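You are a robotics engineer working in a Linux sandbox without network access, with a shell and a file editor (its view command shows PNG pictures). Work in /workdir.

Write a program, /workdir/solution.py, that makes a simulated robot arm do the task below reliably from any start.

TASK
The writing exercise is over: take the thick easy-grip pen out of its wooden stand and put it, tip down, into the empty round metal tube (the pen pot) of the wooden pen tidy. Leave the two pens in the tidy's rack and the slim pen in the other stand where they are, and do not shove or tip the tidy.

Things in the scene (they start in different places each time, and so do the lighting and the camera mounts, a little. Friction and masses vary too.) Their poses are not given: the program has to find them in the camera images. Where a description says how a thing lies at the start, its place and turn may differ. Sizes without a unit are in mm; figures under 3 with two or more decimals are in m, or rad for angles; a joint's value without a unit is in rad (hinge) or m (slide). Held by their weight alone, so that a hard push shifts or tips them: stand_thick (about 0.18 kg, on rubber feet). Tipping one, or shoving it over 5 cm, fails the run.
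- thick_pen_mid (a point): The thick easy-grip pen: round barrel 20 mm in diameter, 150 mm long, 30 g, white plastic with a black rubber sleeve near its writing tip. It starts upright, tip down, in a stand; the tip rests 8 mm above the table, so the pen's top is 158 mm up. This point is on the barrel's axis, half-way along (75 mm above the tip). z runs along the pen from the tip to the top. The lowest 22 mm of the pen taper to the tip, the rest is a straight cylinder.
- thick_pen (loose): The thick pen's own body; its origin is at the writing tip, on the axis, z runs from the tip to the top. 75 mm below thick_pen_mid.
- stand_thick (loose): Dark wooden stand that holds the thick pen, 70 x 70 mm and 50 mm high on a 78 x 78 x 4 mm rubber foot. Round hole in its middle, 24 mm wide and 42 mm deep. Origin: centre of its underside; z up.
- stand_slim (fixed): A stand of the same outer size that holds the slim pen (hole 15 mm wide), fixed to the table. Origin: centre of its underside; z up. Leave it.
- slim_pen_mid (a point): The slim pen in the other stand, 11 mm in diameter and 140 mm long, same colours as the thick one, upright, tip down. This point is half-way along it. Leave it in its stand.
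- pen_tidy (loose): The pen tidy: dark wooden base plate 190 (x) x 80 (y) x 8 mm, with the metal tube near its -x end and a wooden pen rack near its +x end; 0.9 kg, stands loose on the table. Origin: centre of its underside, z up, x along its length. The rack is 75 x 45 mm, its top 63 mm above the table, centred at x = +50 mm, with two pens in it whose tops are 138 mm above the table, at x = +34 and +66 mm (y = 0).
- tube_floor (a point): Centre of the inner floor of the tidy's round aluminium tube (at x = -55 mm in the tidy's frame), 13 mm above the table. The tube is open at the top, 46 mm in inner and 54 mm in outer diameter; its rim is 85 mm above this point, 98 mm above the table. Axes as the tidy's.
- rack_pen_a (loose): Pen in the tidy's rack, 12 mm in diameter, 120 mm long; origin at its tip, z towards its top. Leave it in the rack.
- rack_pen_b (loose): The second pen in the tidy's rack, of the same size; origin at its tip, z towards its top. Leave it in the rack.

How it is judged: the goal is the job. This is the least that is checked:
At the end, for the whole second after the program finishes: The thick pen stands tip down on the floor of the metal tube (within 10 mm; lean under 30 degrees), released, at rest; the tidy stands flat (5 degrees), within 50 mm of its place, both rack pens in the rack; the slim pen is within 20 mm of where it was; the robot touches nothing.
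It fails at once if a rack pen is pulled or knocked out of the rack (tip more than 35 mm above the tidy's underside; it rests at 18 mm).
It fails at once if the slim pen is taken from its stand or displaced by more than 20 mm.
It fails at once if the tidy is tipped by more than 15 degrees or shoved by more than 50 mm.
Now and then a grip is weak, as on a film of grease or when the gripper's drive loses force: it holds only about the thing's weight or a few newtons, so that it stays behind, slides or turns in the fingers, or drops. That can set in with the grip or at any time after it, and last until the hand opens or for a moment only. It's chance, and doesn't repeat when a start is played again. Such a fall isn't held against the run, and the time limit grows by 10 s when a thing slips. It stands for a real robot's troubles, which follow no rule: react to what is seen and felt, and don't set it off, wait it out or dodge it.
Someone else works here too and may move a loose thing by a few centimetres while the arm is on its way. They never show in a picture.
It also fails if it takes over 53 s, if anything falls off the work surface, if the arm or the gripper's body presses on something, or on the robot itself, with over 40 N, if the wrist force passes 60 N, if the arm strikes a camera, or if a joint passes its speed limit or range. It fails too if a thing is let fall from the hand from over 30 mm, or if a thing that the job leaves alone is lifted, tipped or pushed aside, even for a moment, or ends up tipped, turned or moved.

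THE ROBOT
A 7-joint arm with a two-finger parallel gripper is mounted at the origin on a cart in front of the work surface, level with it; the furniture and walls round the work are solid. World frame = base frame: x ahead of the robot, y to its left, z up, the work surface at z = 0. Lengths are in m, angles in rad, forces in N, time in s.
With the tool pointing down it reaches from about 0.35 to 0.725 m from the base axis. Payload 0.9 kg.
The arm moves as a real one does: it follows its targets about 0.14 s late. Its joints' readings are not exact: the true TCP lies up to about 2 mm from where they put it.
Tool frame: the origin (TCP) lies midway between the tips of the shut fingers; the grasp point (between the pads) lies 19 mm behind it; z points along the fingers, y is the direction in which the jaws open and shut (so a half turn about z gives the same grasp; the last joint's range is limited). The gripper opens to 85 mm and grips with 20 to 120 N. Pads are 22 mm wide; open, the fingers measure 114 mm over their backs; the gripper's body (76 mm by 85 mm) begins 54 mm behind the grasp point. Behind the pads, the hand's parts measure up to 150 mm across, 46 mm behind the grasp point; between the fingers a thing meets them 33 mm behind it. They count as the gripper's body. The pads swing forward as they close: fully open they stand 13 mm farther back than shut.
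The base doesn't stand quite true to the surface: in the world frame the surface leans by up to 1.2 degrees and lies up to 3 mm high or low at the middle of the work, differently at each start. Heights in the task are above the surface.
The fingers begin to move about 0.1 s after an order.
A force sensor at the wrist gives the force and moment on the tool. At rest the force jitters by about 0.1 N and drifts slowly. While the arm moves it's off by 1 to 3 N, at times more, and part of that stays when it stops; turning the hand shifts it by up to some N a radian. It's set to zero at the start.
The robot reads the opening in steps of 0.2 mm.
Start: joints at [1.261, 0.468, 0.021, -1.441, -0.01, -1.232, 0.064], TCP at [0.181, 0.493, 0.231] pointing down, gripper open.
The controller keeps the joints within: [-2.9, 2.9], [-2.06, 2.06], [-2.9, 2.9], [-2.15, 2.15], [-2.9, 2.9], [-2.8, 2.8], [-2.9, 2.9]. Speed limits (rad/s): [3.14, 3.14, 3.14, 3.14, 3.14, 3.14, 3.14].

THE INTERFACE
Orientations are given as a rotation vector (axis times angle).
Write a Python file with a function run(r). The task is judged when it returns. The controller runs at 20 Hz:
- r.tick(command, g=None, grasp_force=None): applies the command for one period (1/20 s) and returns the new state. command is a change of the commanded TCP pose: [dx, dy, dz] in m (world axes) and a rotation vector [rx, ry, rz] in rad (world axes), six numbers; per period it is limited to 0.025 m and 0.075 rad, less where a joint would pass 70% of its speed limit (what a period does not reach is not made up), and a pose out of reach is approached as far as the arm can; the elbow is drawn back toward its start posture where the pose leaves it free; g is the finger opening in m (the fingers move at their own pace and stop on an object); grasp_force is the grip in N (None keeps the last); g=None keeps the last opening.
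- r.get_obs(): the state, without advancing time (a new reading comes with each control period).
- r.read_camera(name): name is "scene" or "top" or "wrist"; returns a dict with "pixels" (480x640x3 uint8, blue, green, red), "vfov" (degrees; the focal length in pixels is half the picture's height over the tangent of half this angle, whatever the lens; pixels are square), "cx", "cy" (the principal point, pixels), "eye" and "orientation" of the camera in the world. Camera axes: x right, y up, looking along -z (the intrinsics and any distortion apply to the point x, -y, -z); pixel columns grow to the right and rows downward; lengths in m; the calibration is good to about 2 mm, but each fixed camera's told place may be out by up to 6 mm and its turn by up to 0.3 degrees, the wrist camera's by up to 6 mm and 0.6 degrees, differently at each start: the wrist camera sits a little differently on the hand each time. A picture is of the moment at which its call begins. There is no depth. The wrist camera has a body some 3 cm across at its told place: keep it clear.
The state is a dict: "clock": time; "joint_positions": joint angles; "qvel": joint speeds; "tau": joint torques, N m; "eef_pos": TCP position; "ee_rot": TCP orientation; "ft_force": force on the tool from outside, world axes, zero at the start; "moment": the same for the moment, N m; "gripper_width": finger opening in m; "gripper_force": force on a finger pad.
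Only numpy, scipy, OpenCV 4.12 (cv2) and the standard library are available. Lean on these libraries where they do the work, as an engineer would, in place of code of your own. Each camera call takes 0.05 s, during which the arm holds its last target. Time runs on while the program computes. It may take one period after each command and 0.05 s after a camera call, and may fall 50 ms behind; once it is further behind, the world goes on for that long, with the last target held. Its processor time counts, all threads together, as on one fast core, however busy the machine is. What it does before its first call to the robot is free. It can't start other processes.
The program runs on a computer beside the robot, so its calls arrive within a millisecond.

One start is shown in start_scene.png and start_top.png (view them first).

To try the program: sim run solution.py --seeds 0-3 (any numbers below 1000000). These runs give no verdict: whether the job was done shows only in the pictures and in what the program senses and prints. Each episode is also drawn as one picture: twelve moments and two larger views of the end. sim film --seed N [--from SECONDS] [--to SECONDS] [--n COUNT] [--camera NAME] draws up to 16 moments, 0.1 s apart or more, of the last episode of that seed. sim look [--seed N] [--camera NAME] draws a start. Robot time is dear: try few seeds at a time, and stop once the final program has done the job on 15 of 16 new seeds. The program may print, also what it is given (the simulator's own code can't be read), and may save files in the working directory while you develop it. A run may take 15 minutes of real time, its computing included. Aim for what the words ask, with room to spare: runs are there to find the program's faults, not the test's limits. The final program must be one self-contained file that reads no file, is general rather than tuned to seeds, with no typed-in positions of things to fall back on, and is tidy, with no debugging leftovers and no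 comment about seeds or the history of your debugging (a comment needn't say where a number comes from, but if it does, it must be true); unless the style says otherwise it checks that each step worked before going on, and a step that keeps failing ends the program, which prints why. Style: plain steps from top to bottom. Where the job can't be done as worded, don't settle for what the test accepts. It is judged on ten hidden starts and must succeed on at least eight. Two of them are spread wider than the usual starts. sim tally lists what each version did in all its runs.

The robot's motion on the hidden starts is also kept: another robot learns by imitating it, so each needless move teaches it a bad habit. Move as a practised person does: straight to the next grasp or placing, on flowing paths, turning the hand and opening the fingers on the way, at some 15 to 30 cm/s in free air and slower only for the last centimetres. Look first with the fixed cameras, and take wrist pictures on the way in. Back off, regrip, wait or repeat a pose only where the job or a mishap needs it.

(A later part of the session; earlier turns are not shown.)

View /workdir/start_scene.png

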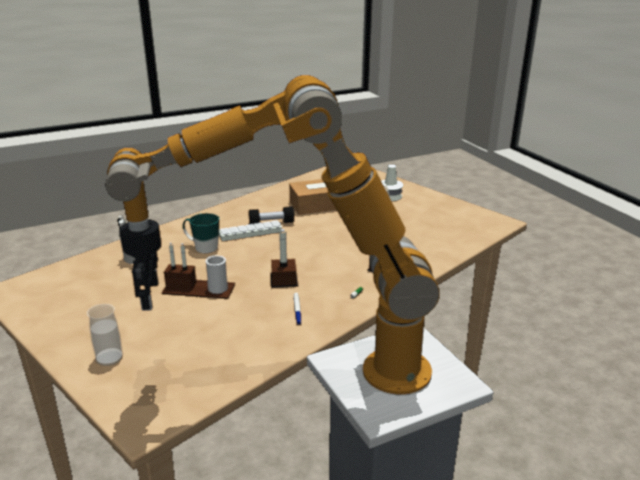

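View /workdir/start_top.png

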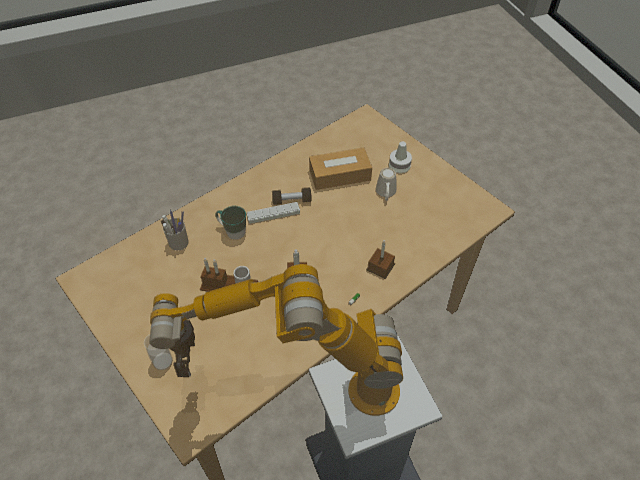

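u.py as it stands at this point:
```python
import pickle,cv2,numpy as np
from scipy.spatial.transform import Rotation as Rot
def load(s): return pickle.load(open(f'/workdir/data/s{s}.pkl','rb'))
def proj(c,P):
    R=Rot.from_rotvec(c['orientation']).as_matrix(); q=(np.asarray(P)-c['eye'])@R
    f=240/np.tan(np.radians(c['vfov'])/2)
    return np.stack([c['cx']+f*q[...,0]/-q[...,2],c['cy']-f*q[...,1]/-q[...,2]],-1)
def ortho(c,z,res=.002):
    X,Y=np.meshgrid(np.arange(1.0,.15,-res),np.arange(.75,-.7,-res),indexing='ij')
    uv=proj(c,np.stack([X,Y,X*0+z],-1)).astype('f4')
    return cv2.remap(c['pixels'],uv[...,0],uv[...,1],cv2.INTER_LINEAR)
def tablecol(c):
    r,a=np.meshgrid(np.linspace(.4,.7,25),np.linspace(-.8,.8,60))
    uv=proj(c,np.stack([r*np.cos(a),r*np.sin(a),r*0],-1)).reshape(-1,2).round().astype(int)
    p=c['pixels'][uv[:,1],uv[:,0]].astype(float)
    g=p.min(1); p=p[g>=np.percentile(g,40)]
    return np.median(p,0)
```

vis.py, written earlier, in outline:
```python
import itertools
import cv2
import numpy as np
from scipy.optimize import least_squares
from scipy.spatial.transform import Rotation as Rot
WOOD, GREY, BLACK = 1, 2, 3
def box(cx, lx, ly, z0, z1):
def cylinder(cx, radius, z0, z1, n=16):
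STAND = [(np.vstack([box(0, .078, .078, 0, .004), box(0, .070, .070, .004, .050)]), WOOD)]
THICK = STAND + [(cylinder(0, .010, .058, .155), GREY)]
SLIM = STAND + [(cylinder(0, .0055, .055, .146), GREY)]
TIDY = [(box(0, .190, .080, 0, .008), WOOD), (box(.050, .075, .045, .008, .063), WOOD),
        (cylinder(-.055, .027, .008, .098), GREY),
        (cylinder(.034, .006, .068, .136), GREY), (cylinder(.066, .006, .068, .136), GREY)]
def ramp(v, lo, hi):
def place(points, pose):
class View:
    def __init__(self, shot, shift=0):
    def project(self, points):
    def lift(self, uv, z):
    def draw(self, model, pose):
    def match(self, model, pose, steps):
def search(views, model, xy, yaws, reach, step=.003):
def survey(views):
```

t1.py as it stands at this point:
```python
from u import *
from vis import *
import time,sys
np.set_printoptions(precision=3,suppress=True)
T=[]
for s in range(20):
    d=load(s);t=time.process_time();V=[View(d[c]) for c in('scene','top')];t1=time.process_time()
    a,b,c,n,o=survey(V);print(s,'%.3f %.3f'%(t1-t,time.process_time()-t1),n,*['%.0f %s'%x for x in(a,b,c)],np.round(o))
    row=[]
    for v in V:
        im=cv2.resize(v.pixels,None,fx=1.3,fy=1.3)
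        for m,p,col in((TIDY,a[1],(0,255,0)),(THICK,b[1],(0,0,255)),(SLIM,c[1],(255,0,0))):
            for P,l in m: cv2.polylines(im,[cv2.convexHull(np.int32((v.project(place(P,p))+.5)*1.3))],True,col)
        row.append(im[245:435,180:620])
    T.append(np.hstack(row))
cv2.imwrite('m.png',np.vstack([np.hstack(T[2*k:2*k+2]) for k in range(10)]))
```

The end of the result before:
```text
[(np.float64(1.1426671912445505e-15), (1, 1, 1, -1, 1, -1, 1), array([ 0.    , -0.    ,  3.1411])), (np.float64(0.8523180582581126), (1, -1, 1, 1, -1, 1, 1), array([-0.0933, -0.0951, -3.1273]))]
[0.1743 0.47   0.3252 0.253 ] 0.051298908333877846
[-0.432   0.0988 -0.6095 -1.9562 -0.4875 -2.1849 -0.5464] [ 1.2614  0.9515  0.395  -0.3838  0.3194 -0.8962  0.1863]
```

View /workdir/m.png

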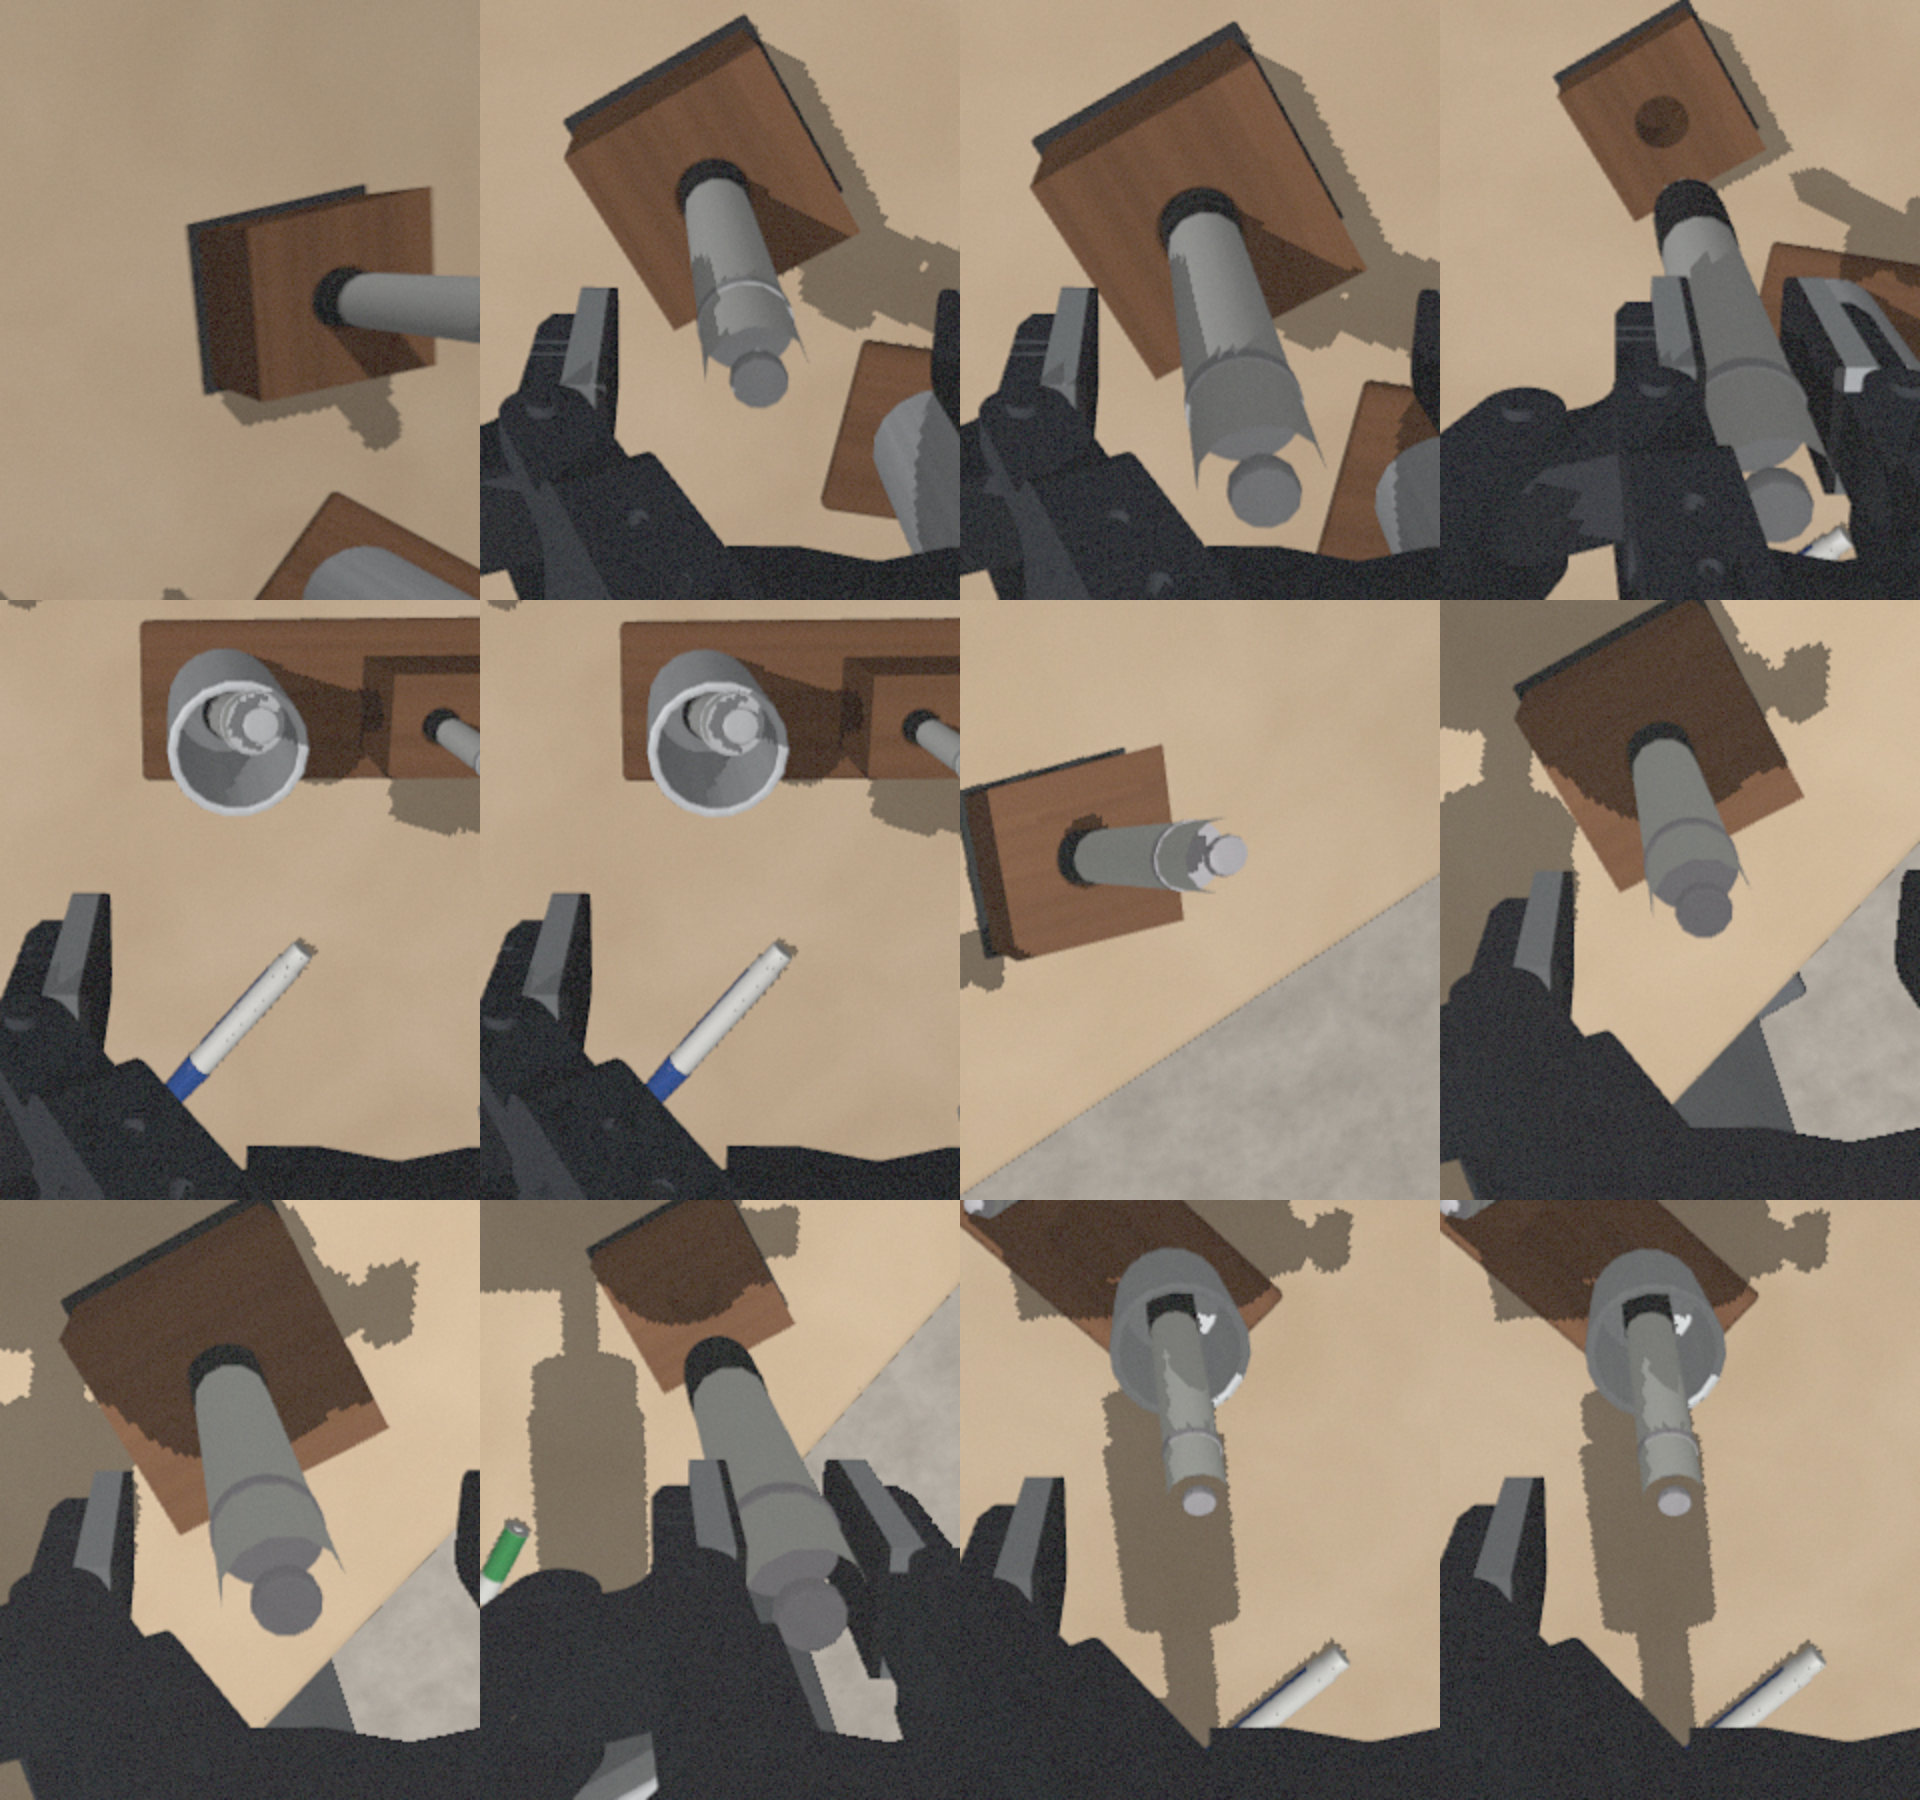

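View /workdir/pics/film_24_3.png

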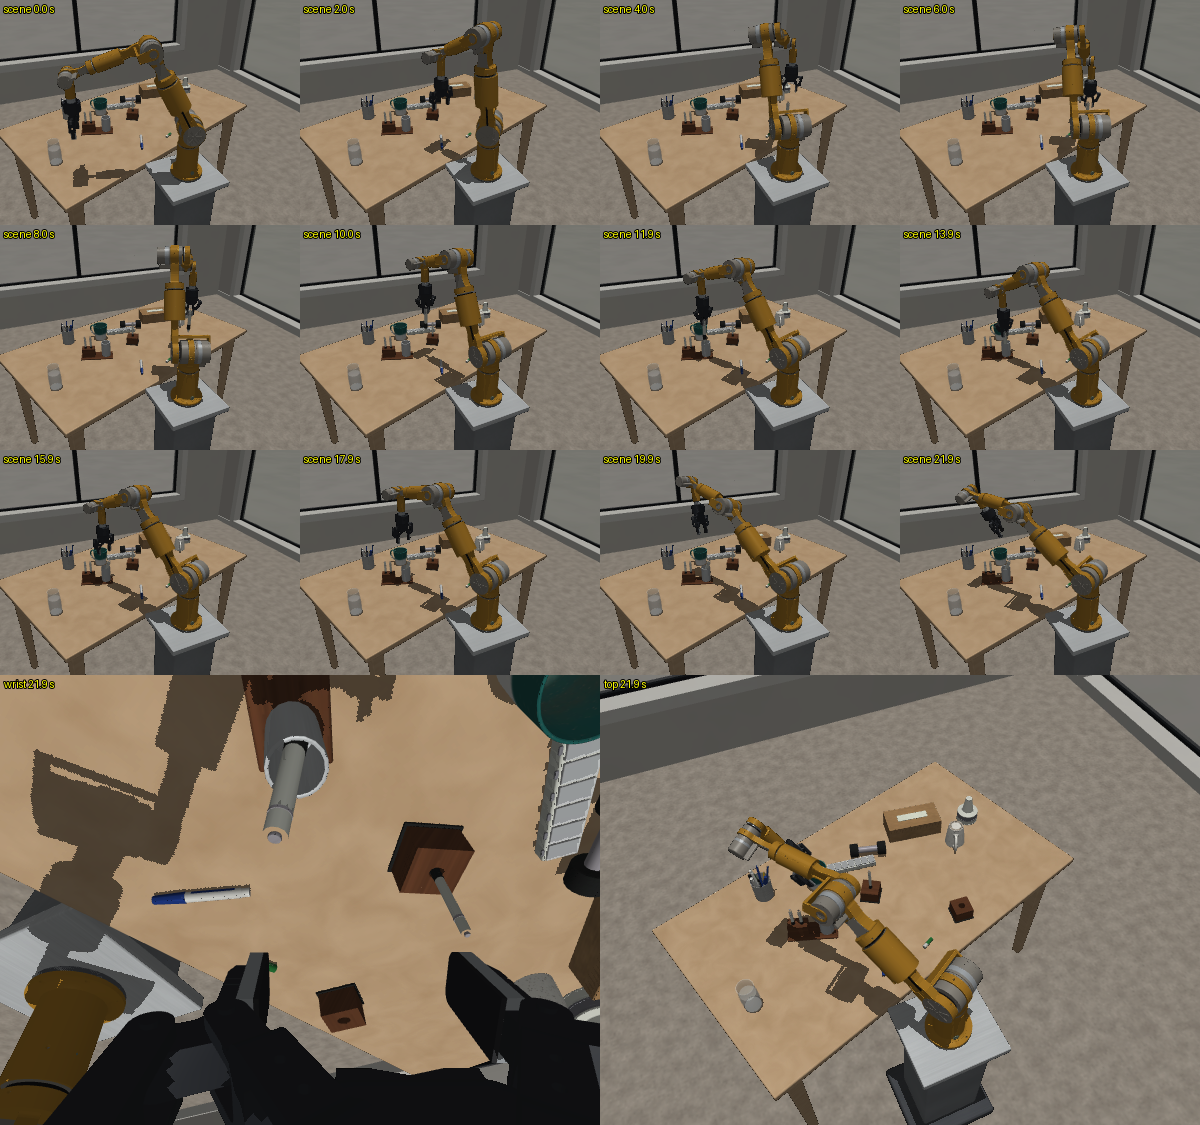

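```bash
cd /workdir; python3 - <<'E'
from u import *
np.set_printoptions(precision=4,suppress=True,linewidth=150)
Q=[];P=[]
for s in (2,3):
    L,S,*_=pickle.load(open(f'data/p{s}.pkl','rb'))
    for _,_,o in L: Q.append(o['joint_positions']);P.append(o['eef_pos'])
Q=np.array(Q);P=np.array(P)
sg=(1,1,1,-1,1,-1,1);R=Rot.identity(len(Q));Rs=[R.as_matrix()]
for k,ax in enumerate('zyzyzyz'):
    R=R*Rot.from_euler(ax,sg[k]*Q[:,k]);Rs.append(R.as_matrix())
cols=[(0,0),(0,1),(0,2),(1,0),(1,1),(2,0),(2,2),(3,0),(3,1),(4,0),(4,2),(5,0),(5,1),(6,0),(6,2),(7,0),(7,1)]
A=np.stack([Rs[i][:,:,j].ravel() for i,j in cols],-1)
x=np.linalg.lstsq(A,P.ravel())[0];print(list(zip(cols,x.round(4))),np.abs(A@x-P.ravel()).max())
for s in (2,3):
  L,S,*_=pickle.load(open(f'data/p{s}.pkl','rb'))
  for tag,_,o in L[::25]: print(tag,o['joint_positions'],o['eef_pos'])
E
```

```text
[((0, 0), np.float64(-0.0)), ((0, 1), np.float64(0.0)), ((0, 2), np.float64(0.2548)), ((1, 0), np.float64(0.0)), ((1, 1), np.float64(0.0707)), ((2, 0), np.float64(-0.0)), ((2, 2), np.float64(0.4409)), ((3, 0), np.float64(0.0)), ((3, 1), np.float64(-0.0562)), ((4, 0), np.float64(-0.0)), ((4, 2), np.float64(0.3431)), ((5, 0), np.float64(0.0)), ((5, 1), np.float64(-0.0437)), ((6, 0), np.float64(0.0)), ((6, 2), np.float64(0.3023)), ((7, 0), np.float64(0.0)), ((7, 1), np.float64(-0.0))] 1.2212453270876722e-15
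to [ 1.2614  0.4691  0.0206 -1.4414 -0.0097 -1.232   0.0644] [0.1808 0.4928 0.2309]
to [ 1.0116  0.4938 -0.0545 -1.3935  0.0264 -1.2522 -0.0011] [0.3218 0.4242 0.2356]
to [ 0.5883  0.7199 -0.0366 -0.9841  0.025  -1.4374  0.016 ] [0.5442 0.3156 0.2398]
desc [ 0.5062  0.7994  0.026  -0.9778 -0.0191 -1.3639  0.0559] [0.5826 0.298  0.1885]
close [ 0.4935  0.845   0.051  -1.0906 -0.0409 -1.2068  0.0697] [0.5825 0.2979 0.1208]
lift [ 0.4827  0.8375  0.0737 -1.0952 -0.0584 -1.2152  0.0802] [0.5809 0.297  0.1236]
carry [ 0.464   0.757   0.1378 -0.813  -0.0946 -1.5751  0.0916] [0.5827 0.2981 0.2695]
carry [ 0.394   0.5634  0.0514 -1.1641 -0.028  -1.4141  0.0796] [0.5393 0.2102 0.2703]
ins [ 0.3449  0.4785  0.009  -1.3565 -0.0044 -1.3037  0.0584] [0.5132 0.1565 0.254 ]
ins [ 0.3506  0.5734  0.0014 -1.5247 -0.0011 -1.0427  0.0558] [0.5134 0.1571 0.1502]
touch [ 0.3507  0.6006  0.0013 -1.5533 -0.001  -0.9869  0.0564] [0.5132 0.1571 0.1272]
open [ 0.3493  0.6115  0.0034 -1.5634 -0.0025 -0.9664  0.0571] [0.5132 0.1571 0.1184]
up [ 0.3363  0.486   0.024  -1.3816 -0.0119 -1.2742  0.0646] [0.5131 0.157  0.2413]
k [ 0.3264  0.4789  0.0335 -1.3598 -0.0111 -1.3062  0.0618] [0.513  0.1562 0.2519]
k [-0.0054  0.67    0.2576 -0.9561  0.3051 -1.8381 -0.05  ] [0.5135 0.1555 0.3012]
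k [ 0.4249  0.674   0.2004 -1.014  -0.4099 -1.8439 -0.4206] [0.5134 0.1589 0.2988]
to [ 1.2614  0.469   0.0206 -1.4413 -0.0097 -1.232   0.0644] [0.1808 0.4928 0.231 ]
to [ 1.0674  0.1427 -0.2812 -1.905   0.0445 -1.098   0.1737] [0.2587 0.231  0.2354]
to [ 0.0286  0.3977 -0.58   -1.6305  0.2325 -1.1777 -0.1971] [ 0.3797 -0.1892  0.241 ]
desc [-0.2609  0.5107 -0.3747 -1.5793  0.2032 -1.0895 -0.1134] [ 0.4035 -0.2599  0.1885]
close [-0.3501  0.5608 -0.2373 -1.695   0.1596 -0.9047 -0.0784] [ 0.4033 -0.2598  0.1208]
lift [-0.394   0.5353 -0.1702 -1.7093  0.1095 -0.9086 -0.0353] [ 0.4019 -0.2591  0.125 ]
carry [-0.4312  0.3691 -0.114  -1.4889  0.0427 -1.2847  0.0233] [ 0.4035 -0.26    0.2696]
carry [ 0.0565  0.3511  0.1589 -1.4928 -0.0582 -1.2974  0.1753] [0.4928 0.0539 0.2724]
ins [ 0.3318  0.5934  0.2523 -1.1614 -0.1429 -1.4026  0.1477] [0.5481 0.2439 0.2529]
ins [ 0.3767  0.6767  0.1607 -1.3243 -0.1103 -1.1484  0.1291] [0.5479 0.2441 0.1501]
hold [ 0.4006  0.7044  0.1187 -1.3419 -0.0871 -1.0974  0.1121] [0.5486 0.2442 0.1286]
up [ 0.4135  0.7112  0.0963 -1.3391 -0.0705 -1.0957  0.1002] [0.5475 0.244  0.1257]
rest [ 0.4072  0.6127  0.1154 -1.1351 -0.066  -1.397   0.0944] [0.5475 0.2445 0.2501]
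k [ 0.3295  0.6392  0.1615 -1.0413  0.0244 -1.5073  0.0405] [0.5474 0.2445 0.2628]
k [ 0.1845  0.8481  0.3915 -0.5834  0.0999 -2.0056 -0.0372] [0.5485 0.2421 0.301 ]
```

```bash
cd /workdir; cat > vis.py <<'E'
import itertools

import cv2
import numpy as np
from scipy.ndimage import gaussian_filter1d
from scipy.optimize import least_squares
from scipy.spatial.transform import Rotation as Rot

cv2.setNumThreads(1)

# ---------------------------------------------------------------- shapes
# A shape is a list of convex solids (corner points, colour class).

WOOD, GREY, BLACK, PAD = 1, 2, 3, 4
UP = np.array([0., 0., 1.])
PEN_LENGTH, PEN_RADIUS = .150, .010
SLEEVE_END = .052                   # the black sleeve reaches this far from the tip
TUBE_X, TUBE_FLOOR, TUBE_RIM = -.055, .013, .098


def box(x, length, width, z0, z1):
    return np.array(list(itertools.product((x - length / 2, x + length / 2), (-width / 2, width / 2), (z0, z1))))


def rod(x, *rings):
    """Upright solid of revolution through the (radius, height) rings."""
    a = np.linspace(0, 2 * np.pi, 20, endpoint=False)
    return np.vstack([np.c_[x + r * np.cos(a), r * np.sin(a), np.full(a.size, z)] for r, z in rings])


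STAND = [(box(0, .078, .078, 0, .004), WOOD), (box(0, .070, .070, .004, .050), WOOD)]
THICK_IN_STAND = STAND + [(rod(0, (.010, .060), (.010, .152)), GREY)]
SLIM_IN_STAND = STAND + [(rod(0, (.0055, .055), (.0055, .146)), GREY)]
TIDY = [(box(0, .190, .080, 0, .008), WOOD), (box(.050, .075, .045, .008, .063), WOOD),
        (rod(TUBE_X, (.027, .008), (.027, TUBE_RIM)), GREY),
        (rod(.034, (.006, .068), (.006, .136)), GREY), (rod(.066, (.006, .068), (.006, .136)), GREY)]
PEN = [(rod(0, (.003, .004), (PEN_RADIUS, .022), (PEN_RADIUS, SLEEVE_END)), BLACK),
       (rod(0, (.0095, SLEEVE_END), (PEN_RADIUS, .140), (.005, PEN_LENGTH)), GREY)]
OPEN_PADS = [(np.array([(x, side * y, z) for y in (.0426, .050) for x, z in
                        ((-.011, -.050), (-.011, -.017), (-.008, -.0135), (.008, -.0135), (.011, -.017), (.011, -.050))]), PAD)
             for side in (-1, 1)]


def about_z(angle):
    c, s = np.cos(angle), np.sin(angle)
    return np.array([[c, -s, 0], [s, c, 0], [0, 0, 1]])


def about_y(angle):
    c, s = np.cos(angle), np.sin(angle)
    return np.array([[c, 0, s], [0, 1, 0], [-s, 0, c]])


def unit(v):
    return v / np.linalg.norm(v)


def moved(shape, R, origin):
    return [(points @ R.T + origin, colour) for points, colour in shape]


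def standing(shape, pose):
    """The shape at pose = (x, y, z, yaw)."""
    return moved(shape, about_z(pose[3]), pose[:3])


def pen_shape(tip, axis):
    R = about_z(np.arctan2(axis[1], axis[0])) @ about_y(np.arctan2(np.hypot(*axis[:2]), axis[2]))
    return moved(PEN, R, tip)


def pen_in_stand(state):
    """Tip and axis of the pen; state = the stand's pose and the pen's slopes in x and y."""
    axis = unit(np.r_[state[4:6], 1])
    return state[:3] + .035 * UP - .027 * axis, axis


def stand_with_pen(state):
    return standing(STAND, state) + pen_shape(*pen_in_stand(state))[1:]


# ---------------------------------------------------------------- vision

def ramp(value, low, high):
    return np.clip((value - low) / (high - low), 0, 1)


class View:
    """One picture, its camera, and how far each pixel looks like table, wood, grey or black."""

    def __init__(self, shot, eye_shift=0):
        self.eye = shot["eye"] + eye_shift
        self.R = Rot.from_rotvec(shot["orientation"]).as_matrix()
        self.focal = 240 / np.tan(np.radians(shot["vfov"]) / 2)
        self.centre = np.array([shot["cx"], shot["cy"]])
        # Colours are taken relative to the lit table, which cancels the lighting.
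        logs = [cv2.log(cv2.GaussianBlur(c.astype(np.float32) + 4, (5, 5), .8)) for c in cv2.split(shot["pixels"])]
        u, v = np.mgrid[4:640:8, 4:480:8].reshape(2, -1)
        spots = self.onto_plane(np.c_[u, v], 0)
        inside = (np.abs(np.hypot(spots[:, 0], spots[:, 1]) - .56) < .2) & (spots[:, 0] > .25)
        keep = inside if inside.sum() > 100 else slice(None)
        sample = np.array([c[v[keep], u[keep]] for c in logs])
        warm = sample[2] - sample[0] > .6 * np.percentile(sample[2] - sample[0], 60)
        sample = sample[:, warm]
        table = np.median(sample[:, sample[0] >= np.percentile(sample[0], 40)], axis=1)
        b, self.light, r = (c - float(t) for c, t in zip(logs, table))
        red, blue = r - self.light, b - self.light
        cool = blue - red
        self.wood = ramp(red, .03, .08) * ramp(blue + 1.3 * red, -.04, .04) * ramp(-self.light, .25, .45)
        self.grey = ramp(cool, .08, .24) * ramp(self.light, -1.35, -1.05) * ramp(red, -.4, -.3)
        self.black = ramp(cool, -.05, .1) * ramp(-self.light, 1.05, 1.35)
        self.table = ramp(-np.abs(cool), -.24, -.08) * ramp(self.light, -1.25, -.95) * (1 - self.wood)

    def project(self, points):
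        q = (points - self.eye) @ self.R
        return self.centre + self.focal * q[..., :2] * (1, -1) / np.maximum(-q[..., 2:], .02)

    def onto_plane(self, uv, z):
        rays = np.c_[(uv - self.centre) * (1, -1) / self.focal, -np.ones(len(uv))] @ self.R.T
        return self.eye + rays * (z - self.eye[2]) / np.minimum(rays[:, 2:], -1e-3)

    def sees(self, point, margin=40):
        u, v = self.project(point)
        return margin < u < 640 - margin and margin < v < 480 - margin

    def paint(self, solids):
        """The solids' numbers (from 1) as this camera sees them, and the top left pixel of that patch."""
        outlines = [np.clip(self.project(points), -200, 840) for points, _ in solids]
        corner = np.floor(np.vstack(outlines).min(0)).astype(int) - 4
        size = np.ceil(np.vstack(outlines).max(0)).astype(int) + 5 - corner
        patch = np.zeros(size[::-1], np.uint8)
        far = [np.inf if np.ptp(p[:, 2]) < .009 else np.linalg.norm(p.mean(0) - self.eye) for p, _ in solids]
        for k in np.argsort(far)[::-1]:
            cv2.fillConvexPoly(patch, cv2.convexHull(np.int32((outlines[k] - corner) * 16)), int(k) + 1, shift=4)
        return patch, corner

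    def support(self, solids, shifts):
        """The area (cm^2) that speaks for the solids less the area against, for each small shift of them."""
        patch, corner = self.paint(solids)
        colours = np.array([0] + [colour for _, colour in solids])[patch]
        middle = solids[0][0].mean(0) + .03 * UP
        steps = np.rint(self.project(middle + shifts) - self.project(middle)).astype(int)
        low, high = steps.min(0), steps.max(0)
        crop = np.float32(np.c_[np.eye(2), -corner - low])
        wood, grey, table = (cv2.warpAffine(m, crop, tuple(patch.shape[::-1] + high - low), flags=cv2.INTER_NEAREST)
                             for m in (self.wood, self.grey, self.table))
        score = cv2.matchTemplate(wood - table - .5 * grey, np.float32(colours == WOOD), cv2.TM_CCORR)
        if (colours == GREY).any():
            score += cv2.matchTemplate(.4 * grey - table - wood, np.float32(colours == GREY), cv2.TM_CCORR)
        return score[tuple((steps - low).T[::-1])] * (100 * np.linalg.norm(middle - self.eye) / self.focal) ** 2

    def edges(self, solids, reach):
        """Look for the solids' outlines within `reach` pixels.

        Returns the outline points as weights on the solids' corners, their normals,
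        where the picture has them, and how clearly."""
        patch, corner = self.paint(solids)
        colours = np.array([0] + [colour for _, colour in solids])
        starts = np.cumsum([0] + [len(points) for points, _ in solids])
        along = np.arange(-reach - 3, reach + 4)
        rows = []
        for k, (points, colour) in enumerate(solids):
            uv = self.project(points)
            hull = cv2.convexHull(np.float32(uv), returnPoints=False).ravel()
            ring = np.r_[hull, hull[0]]
            arc = np.r_[0, np.cumsum(np.linalg.norm(np.diff(uv[ring], axis=0), axis=1))]
            if arc[-1] < 10:
                continue
            place = np.interp(np.arange(1, arc[-1], max(3, arc[-1] / 90)), arc, np.arange(len(ring)))
            i, j, t = ring[place.astype(int)], ring[place.astype(int) + 1], place % 1
            weights = np.zeros((len(t), starts[-1]))
            weights[np.arange(len(t)), starts[k] + i] = 1 - t
            weights[np.arange(len(t)), starts[k] + j] = t
            at = self.project(weights[:, starts[k]:starts[k + 1]] @ points)
            normal = (uv[j] - uv[i])[:, ::-1] * (1, -1)
            normal /= np.linalg.norm(normal, axis=1, keepdims=True)
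            inner, outer = (patch[tuple(np.clip(np.rint(at + d * normal - corner).astype(int)[:, ::-1], 0,
                                                np.array(patch.shape) - 1).T)] for d in (-2, 2))
            shown = (inner == k + 1) & (colours[outer] != colour) & (np.abs(at - (320, 240)) < (312, 232)).all(1)
            if colour == WOOD:
                shown &= outer == 0
            if not shown.any():
                continue
            weights, at, normal = weights[shown], at[shown], normal[shown]
            line = np.float32(at[:, None] + along[:, None] * normal[:, None])
            sample = lambda image: cv2.remap(image, line, None, cv2.INTER_LINEAR, borderMode=cv2.BORDER_REPLICATE)
            if colour == WOOD:
                inside = -sample(self.table) - sample(self.grey)
            elif colour == PAD:
                inside = -np.exp(sample(self.light)) * 2
            else:
                inside = sample(self.grey if colour == GREY else self.black)
            drop = cv2.filter2D(inside, -1, np.float32([[.2, .4, .4, 0, -.4, -.4, -.2]]))[:, 3:-3]
            best = np.clip((drop * (1 - .3 * (along[3:-3] / reach) ** 2)).argmax(1), 1, 2 * reach - 1)
            near = np.maximum(np.take_along_axis(drop, best[:, None] + (-1, 0, 1), 1), 1e-3)
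            offset = best - reach + (near[:, 2] - near[:, 0]) / near.sum(1)
            rows.append((weights, normal, at + offset[:, None] * normal, ramp(near[:, 1], .25, .6)))
        return [np.concatenate(column) for column in zip(*rows)]


def fit(views, shape_of, guess, spread, reaches=(12, 5, 3)):
    """Fit shape_of(state) to the outlines in the views; `spread` is how far the state may be from the guess.

    Returns the state and the share of the outline that was found where the state puts it."""
    state = np.array(guess, float)
    for reach in reaches:
        solids = shape_of(state)
        found = [(view, *edges) for view in views if (edges := view.edges(solids, reach))]
        if not found:
            return state, 0.

        def misses(s):
            corners = np.vstack([points for points, _ in shape_of(s)])
            return np.concatenate([((view.project(w @ corners) - at) * normal).sum(1) for view, w, normal, at, _ in found])

        clear = np.concatenate([f[-1] for f in found])
        result = least_squares(lambda s: np.r_[clear * misses(s), (s - guess) / spread], state, x_scale=spread,
                               loss="cauchy", f_scale=reach / 3, max_nfev=5)
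        state = result.x
    return state, float(np.mean(clear * (np.abs(misses(state)) < 2)))


def search(views, shape, pose, yaws, reach, step=.003):
    """Best (score, pose) of a standing shape on a grid round the given pose."""
    grid = np.arange(-reach, reach + step / 2, step)
    shifts = np.stack(np.meshgrid(grid, grid, [0]), -1).reshape(-1, 3)
    yaws = pose[3] + np.radians(yaws)
    scores = np.array([sum(v.support(standing(shape, np.r_[pose[:3], yaw]), shifts) for v in views) for yaw in yaws])
    i, k = np.unravel_index(scores.argmax(), scores.shape)
    return scores[i, k], np.r_[pose[:3] + shifts[k], yaws[i]]


def survey(views):
    """Poses of the tidy, the thick pen's stand and the slim pen's stand from the fixed cameras, or None."""
    blobs = []
    for view in views:
        mask = cv2.morphologyEx(np.uint8(view.wood > .5), cv2.MORPH_OPEN, np.ones((3, 3)))
        _, _, stats, centres = cv2.connectedComponentsWithStats(mask)
        for (u, v, w, h, area), spot in zip(stats[1:], view.onto_plane(centres[1:], .03)):
            around = view.table[max(v - 8, 0):v + h + 8, max(u - 8, 0):u + w + 8]
            if area > 50 and .3 < np.hypot(*spot[:2]) < .8 and spot[0] > .1 and around.mean() > .25:
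                blobs.append((area, np.r_[spot[:2], 0, 0]))
    spots = []
    for _, spot in sorted(blobs, key=lambda blob: -blob[0]):
        if len(spots) < 6 and all(np.linalg.norm(spot - other) > .06 for other in spots):
            spots.append(spot)
    tidies = [search(views, TIDY, spot, range(0, 360, 20), .075) for spot in spots]
    stands = [search(views, STAND, spot, range(0, 90, 15), .036)[1] for spot in spots]
    # The cameras disagree by about a pen's width, so each one judges the pen's thickness by itself.
    thicks, slims = ([(sum(search([v], shape, pose, [0], .008, .002)[0] for v in views), pose) for pose in stands]
                     for shape in (THICK_IN_STAND, SLIM_IN_STAND))
    layouts = [layout for layout in itertools.product(tidies, thicks, slims)
               if all(np.linalg.norm((a[1] - b[1])[:2]) > .09 for a, b in itertools.combinations(layout, 2))
               and min(score for score, _ in layout) > 15]
    if not layouts:
        return None
    layouts.sort(key=lambda layout: -sum(score for score, _ in layout)); survey.dbg=[[round(s) for s,_ in l] for l in layouts[:3]] #DBG
    (_, tidy), (_, thick), (_, slim) = max(layouts, key=lambda layout: sum(score for score, _ in layout))
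    return search(views, TIDY, tidy, range(-12, 13, 4), .012, .002)[1], thick, slim


def wrist_mount_error(shot, obs):
    """How far the wrist camera sits from its told place (tool frame), from where it sees the open pads."""
    R, view = Rot.from_rotvec(obs["ee_rot"]).as_matrix(), View(shot)
    return max((fit([view], lambda e: moved(OPEN_PADS, R, obs["eef_pos"] - R @ e), np.array([x, y, 0]), np.full(3, .004), (9, 4, 3))
                for x, y in itertools.product((-.0025, .0025), repeat=2)), key=lambda result: result[1])
E
cat > t1.py <<'E'
from u import *
from vis import *
import time,sys
np.set_printoptions(precision=3,suppress=True,linewidth=170)
def ov(im,v,solids,col,k=1):
    for P,l in solids: cv2.polylines(im,[cv2.convexHull(np.int32(((v.project(P)+.5)*k-.5)*8))],True,col,1,cv2.LINE_AA,3)
def cls(v): return np.uint8(255*np.clip(v.wood[...,None]*(0,0,1.)+v.grey[...,None]*(1.,1,1)+v.table[...,None]*(0,.5,0)+v.black[...,None]*(1.,0,0),0,1))
if __name__=='__main__':
  T=[];C=[];E=[]
  for s in range(20):
    d=load(s);t=time.process_time();V=[View(d[c]) for c in('scene','top')];t1=time.process_time()
    a,b,c=survey(V);t2=time.process_time();e,q=wrist_mount_error(d['wrist'],d['obs']);E.append(e)
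    print(s,'%.3f %.3f %.3f'%(t1-t,t2-t1,time.process_time()-t2),a[:2],b[:2],c[:2],survey.dbg,e*1000,round(q,2))
    o=d['obs'];R=Rot.from_rotvec(o['ee_rot']).as_matrix();w=View(d['wrist'],R@e);im=np.uint8(255*(d['wrist']['pixels']/255)**.6)
    ov(im,w,moved(OPEN_PADS,R,o['eef_pos']),(0,0,255));T.append(im[285:455,200:])
    C.append(np.hstack([cv2.resize(cls(w),(260,195)),cls(V[0])[175:370,140:440],cls(V[1])[175:370,160:460]]))
  print(np.mean(E,0)*1000,np.std(E,0)*1000)
  cv2.imwrite('m.png',np.vstack([np.hstack(T[4*k:4*k+4]) for k in range(5)]))
  cv2.imwrite('m2.png',np.vstack([np.hstack(C[2*k:2*k+2]) for k in range(10)]))
E
python3 t1.py
```

View /workdir/m.png

View /workdir/m2.png

```text
0 0.062 0.793 0.100 [0.521 0.348] [0.617 0.027] [ 0.506 -0.236] [[25, 90, 49], [25, 90, 49], [25, 38, 90]] [ 2.736 -2.097  2.798] 0.53
1 0.034 0.439 0.070 [0.402 0.356] [ 0.555 -0.251] [ 0.441 -0.016] [[80, 44, 76], [80, 55, 47]] [2.243 3.811 2.059] 0.48
2 0.025 0.439 0.070 [0.522 0.108] [0.584 0.303] [ 0.531 -0.24 ] [[127, 110, 50], [127, 42, 111], [18, 42, 90]] [ 4.813 -1.005  0.822] 0.52
3 0.030 0.442 0.066 [0.565 0.296] [ 0.408 -0.257] [0.641 0.028] [[123, 47, 93], [123, 82, 51], [36, 47, 90]] [-0.175 -0.461  3.636] 0.53
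4 0.023 0.395 0.065 [0.581 0.041] [0.561 0.223] [ 0.444 -0.249] [[50, 97, 49], [50, 40, 101]] [-1.518 -0.207 -3.127] 0.47
5 0.022 0.679 0.057 [ 0.512 -0.303] [0.615 0.26 ] [ 0.507 -0.036] [[63, 109, 107], [63, 94, 119], [43, 109, 107]] [-3.719 -1.662 -1.059] 0.56
6 0.020 0.448 0.055 [ 0.521 -0.184] [ 0.571 -0.015] [0.617 0.346] [[66, 89, 91], [66, 71, 94], [45, 89, 91]] [ 0.248 -2.103  5.633] 0.52
7 0.021 0.726 0.059 [0.406 0.391] [ 0.633 -0.075] [ 0.441 -0.157] [[91, 86, 85], [91, 74, 95]] [0.082 1.389 2.772] 0.53
8 0.023 0.714 0.056 [ 0.53  -0.241] [0.468 0.219] [ 0.648 -0.097] [[116, 52, 82], [116, 61, 62]] [1.89  1.937 2.884] 0.53
9 0.021 0.754 0.059 [0.568 0.209] [ 0.49  -0.319] [ 0.452 -0.109] [[195, 43, 112], [195, 101, 53]] [ 0.293 -2.592  3.137] 0.52
10 0.022 0.453 0.056 [0.489 0.228] [ 0.498 -0.06 ] [ 0.592 -0.244] [[80, 91, 52], [80, 43, 96], [65, 91, 52]] [ 3.441  3.498 -1.838] 0.49
11 0.020 0.458 0.057 [ 0.433 -0.361] [0.453 0.199] [ 0.461 -0.062] [[113, 61, 85], [113, 67, 62], [91, 61, 85]] [ 4.714 -1.73   0.175] 0.43
12 0.024 0.468 0.062 [0.518 0.293] [ 0.516 -0.069] [ 0.42  -0.238] [[71, 77, 40], [71, 30, 85], [61, 77, 40]] [-1.59   0.154  4.822] 0.58
13 0.019 0.336 0.043 [0.588 0.295] [ 0.61  -0.085] [ 0.437 -0.352] [[97, 82, 54], [97, 34, 89]] [ 0.415 -3.119  3.981] 0.56
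14 0.024 0.380 0.078 [0.613 0.319] [ 0.628 -0.307] [ 0.478 -0.063] [[110, 36, 68], [110, 52, 34], [25, 75, 68]] [ 2.812 -1.632  2.062] 0.51
15 0.026 0.452 0.080 [ 0.447 -0.373] [0.469 0.267] [0.508 0.021] [[45, 56, 55], [45, 35, 62]] [-0.613  5.052  4.736] 0.54
16 0.030 0.542 0.068 [0.543 0.24 ] [ 0.603 -0.072] [ 0.572 -0.297] [[135, 104, 48], [135, 37, 111], [131, 104, 48]] [3.507 0.892 4.614] 0.49
17 0.022 0.554 0.070 [ 0.473 -0.251] [0.487 0.295] [ 0.575 -0.081] [[79, 51, 88], [79, 69, 56]] [-2.946  0.827  5.03 ] 0.56
18 0.021 0.409 0.076 [ 0.471 -0.289] [0.597 0.258] [ 0.639 -0.112] [[48, 104, 81], [48, 63, 102], [42, 64, 81]] [ 3.861 -1.063  5.666] 0.52
Traceback (most recent call last):
  File "/workdir/t1.py", line 12, in <module>
    a,b,c=survey(V);t2=time.process_time();e,q=wrist_mount_error(d['wrist'],d['obs']);E.append(e)
    ^^^^^
TypeError: cannot unpack non-iterable NoneType object
```

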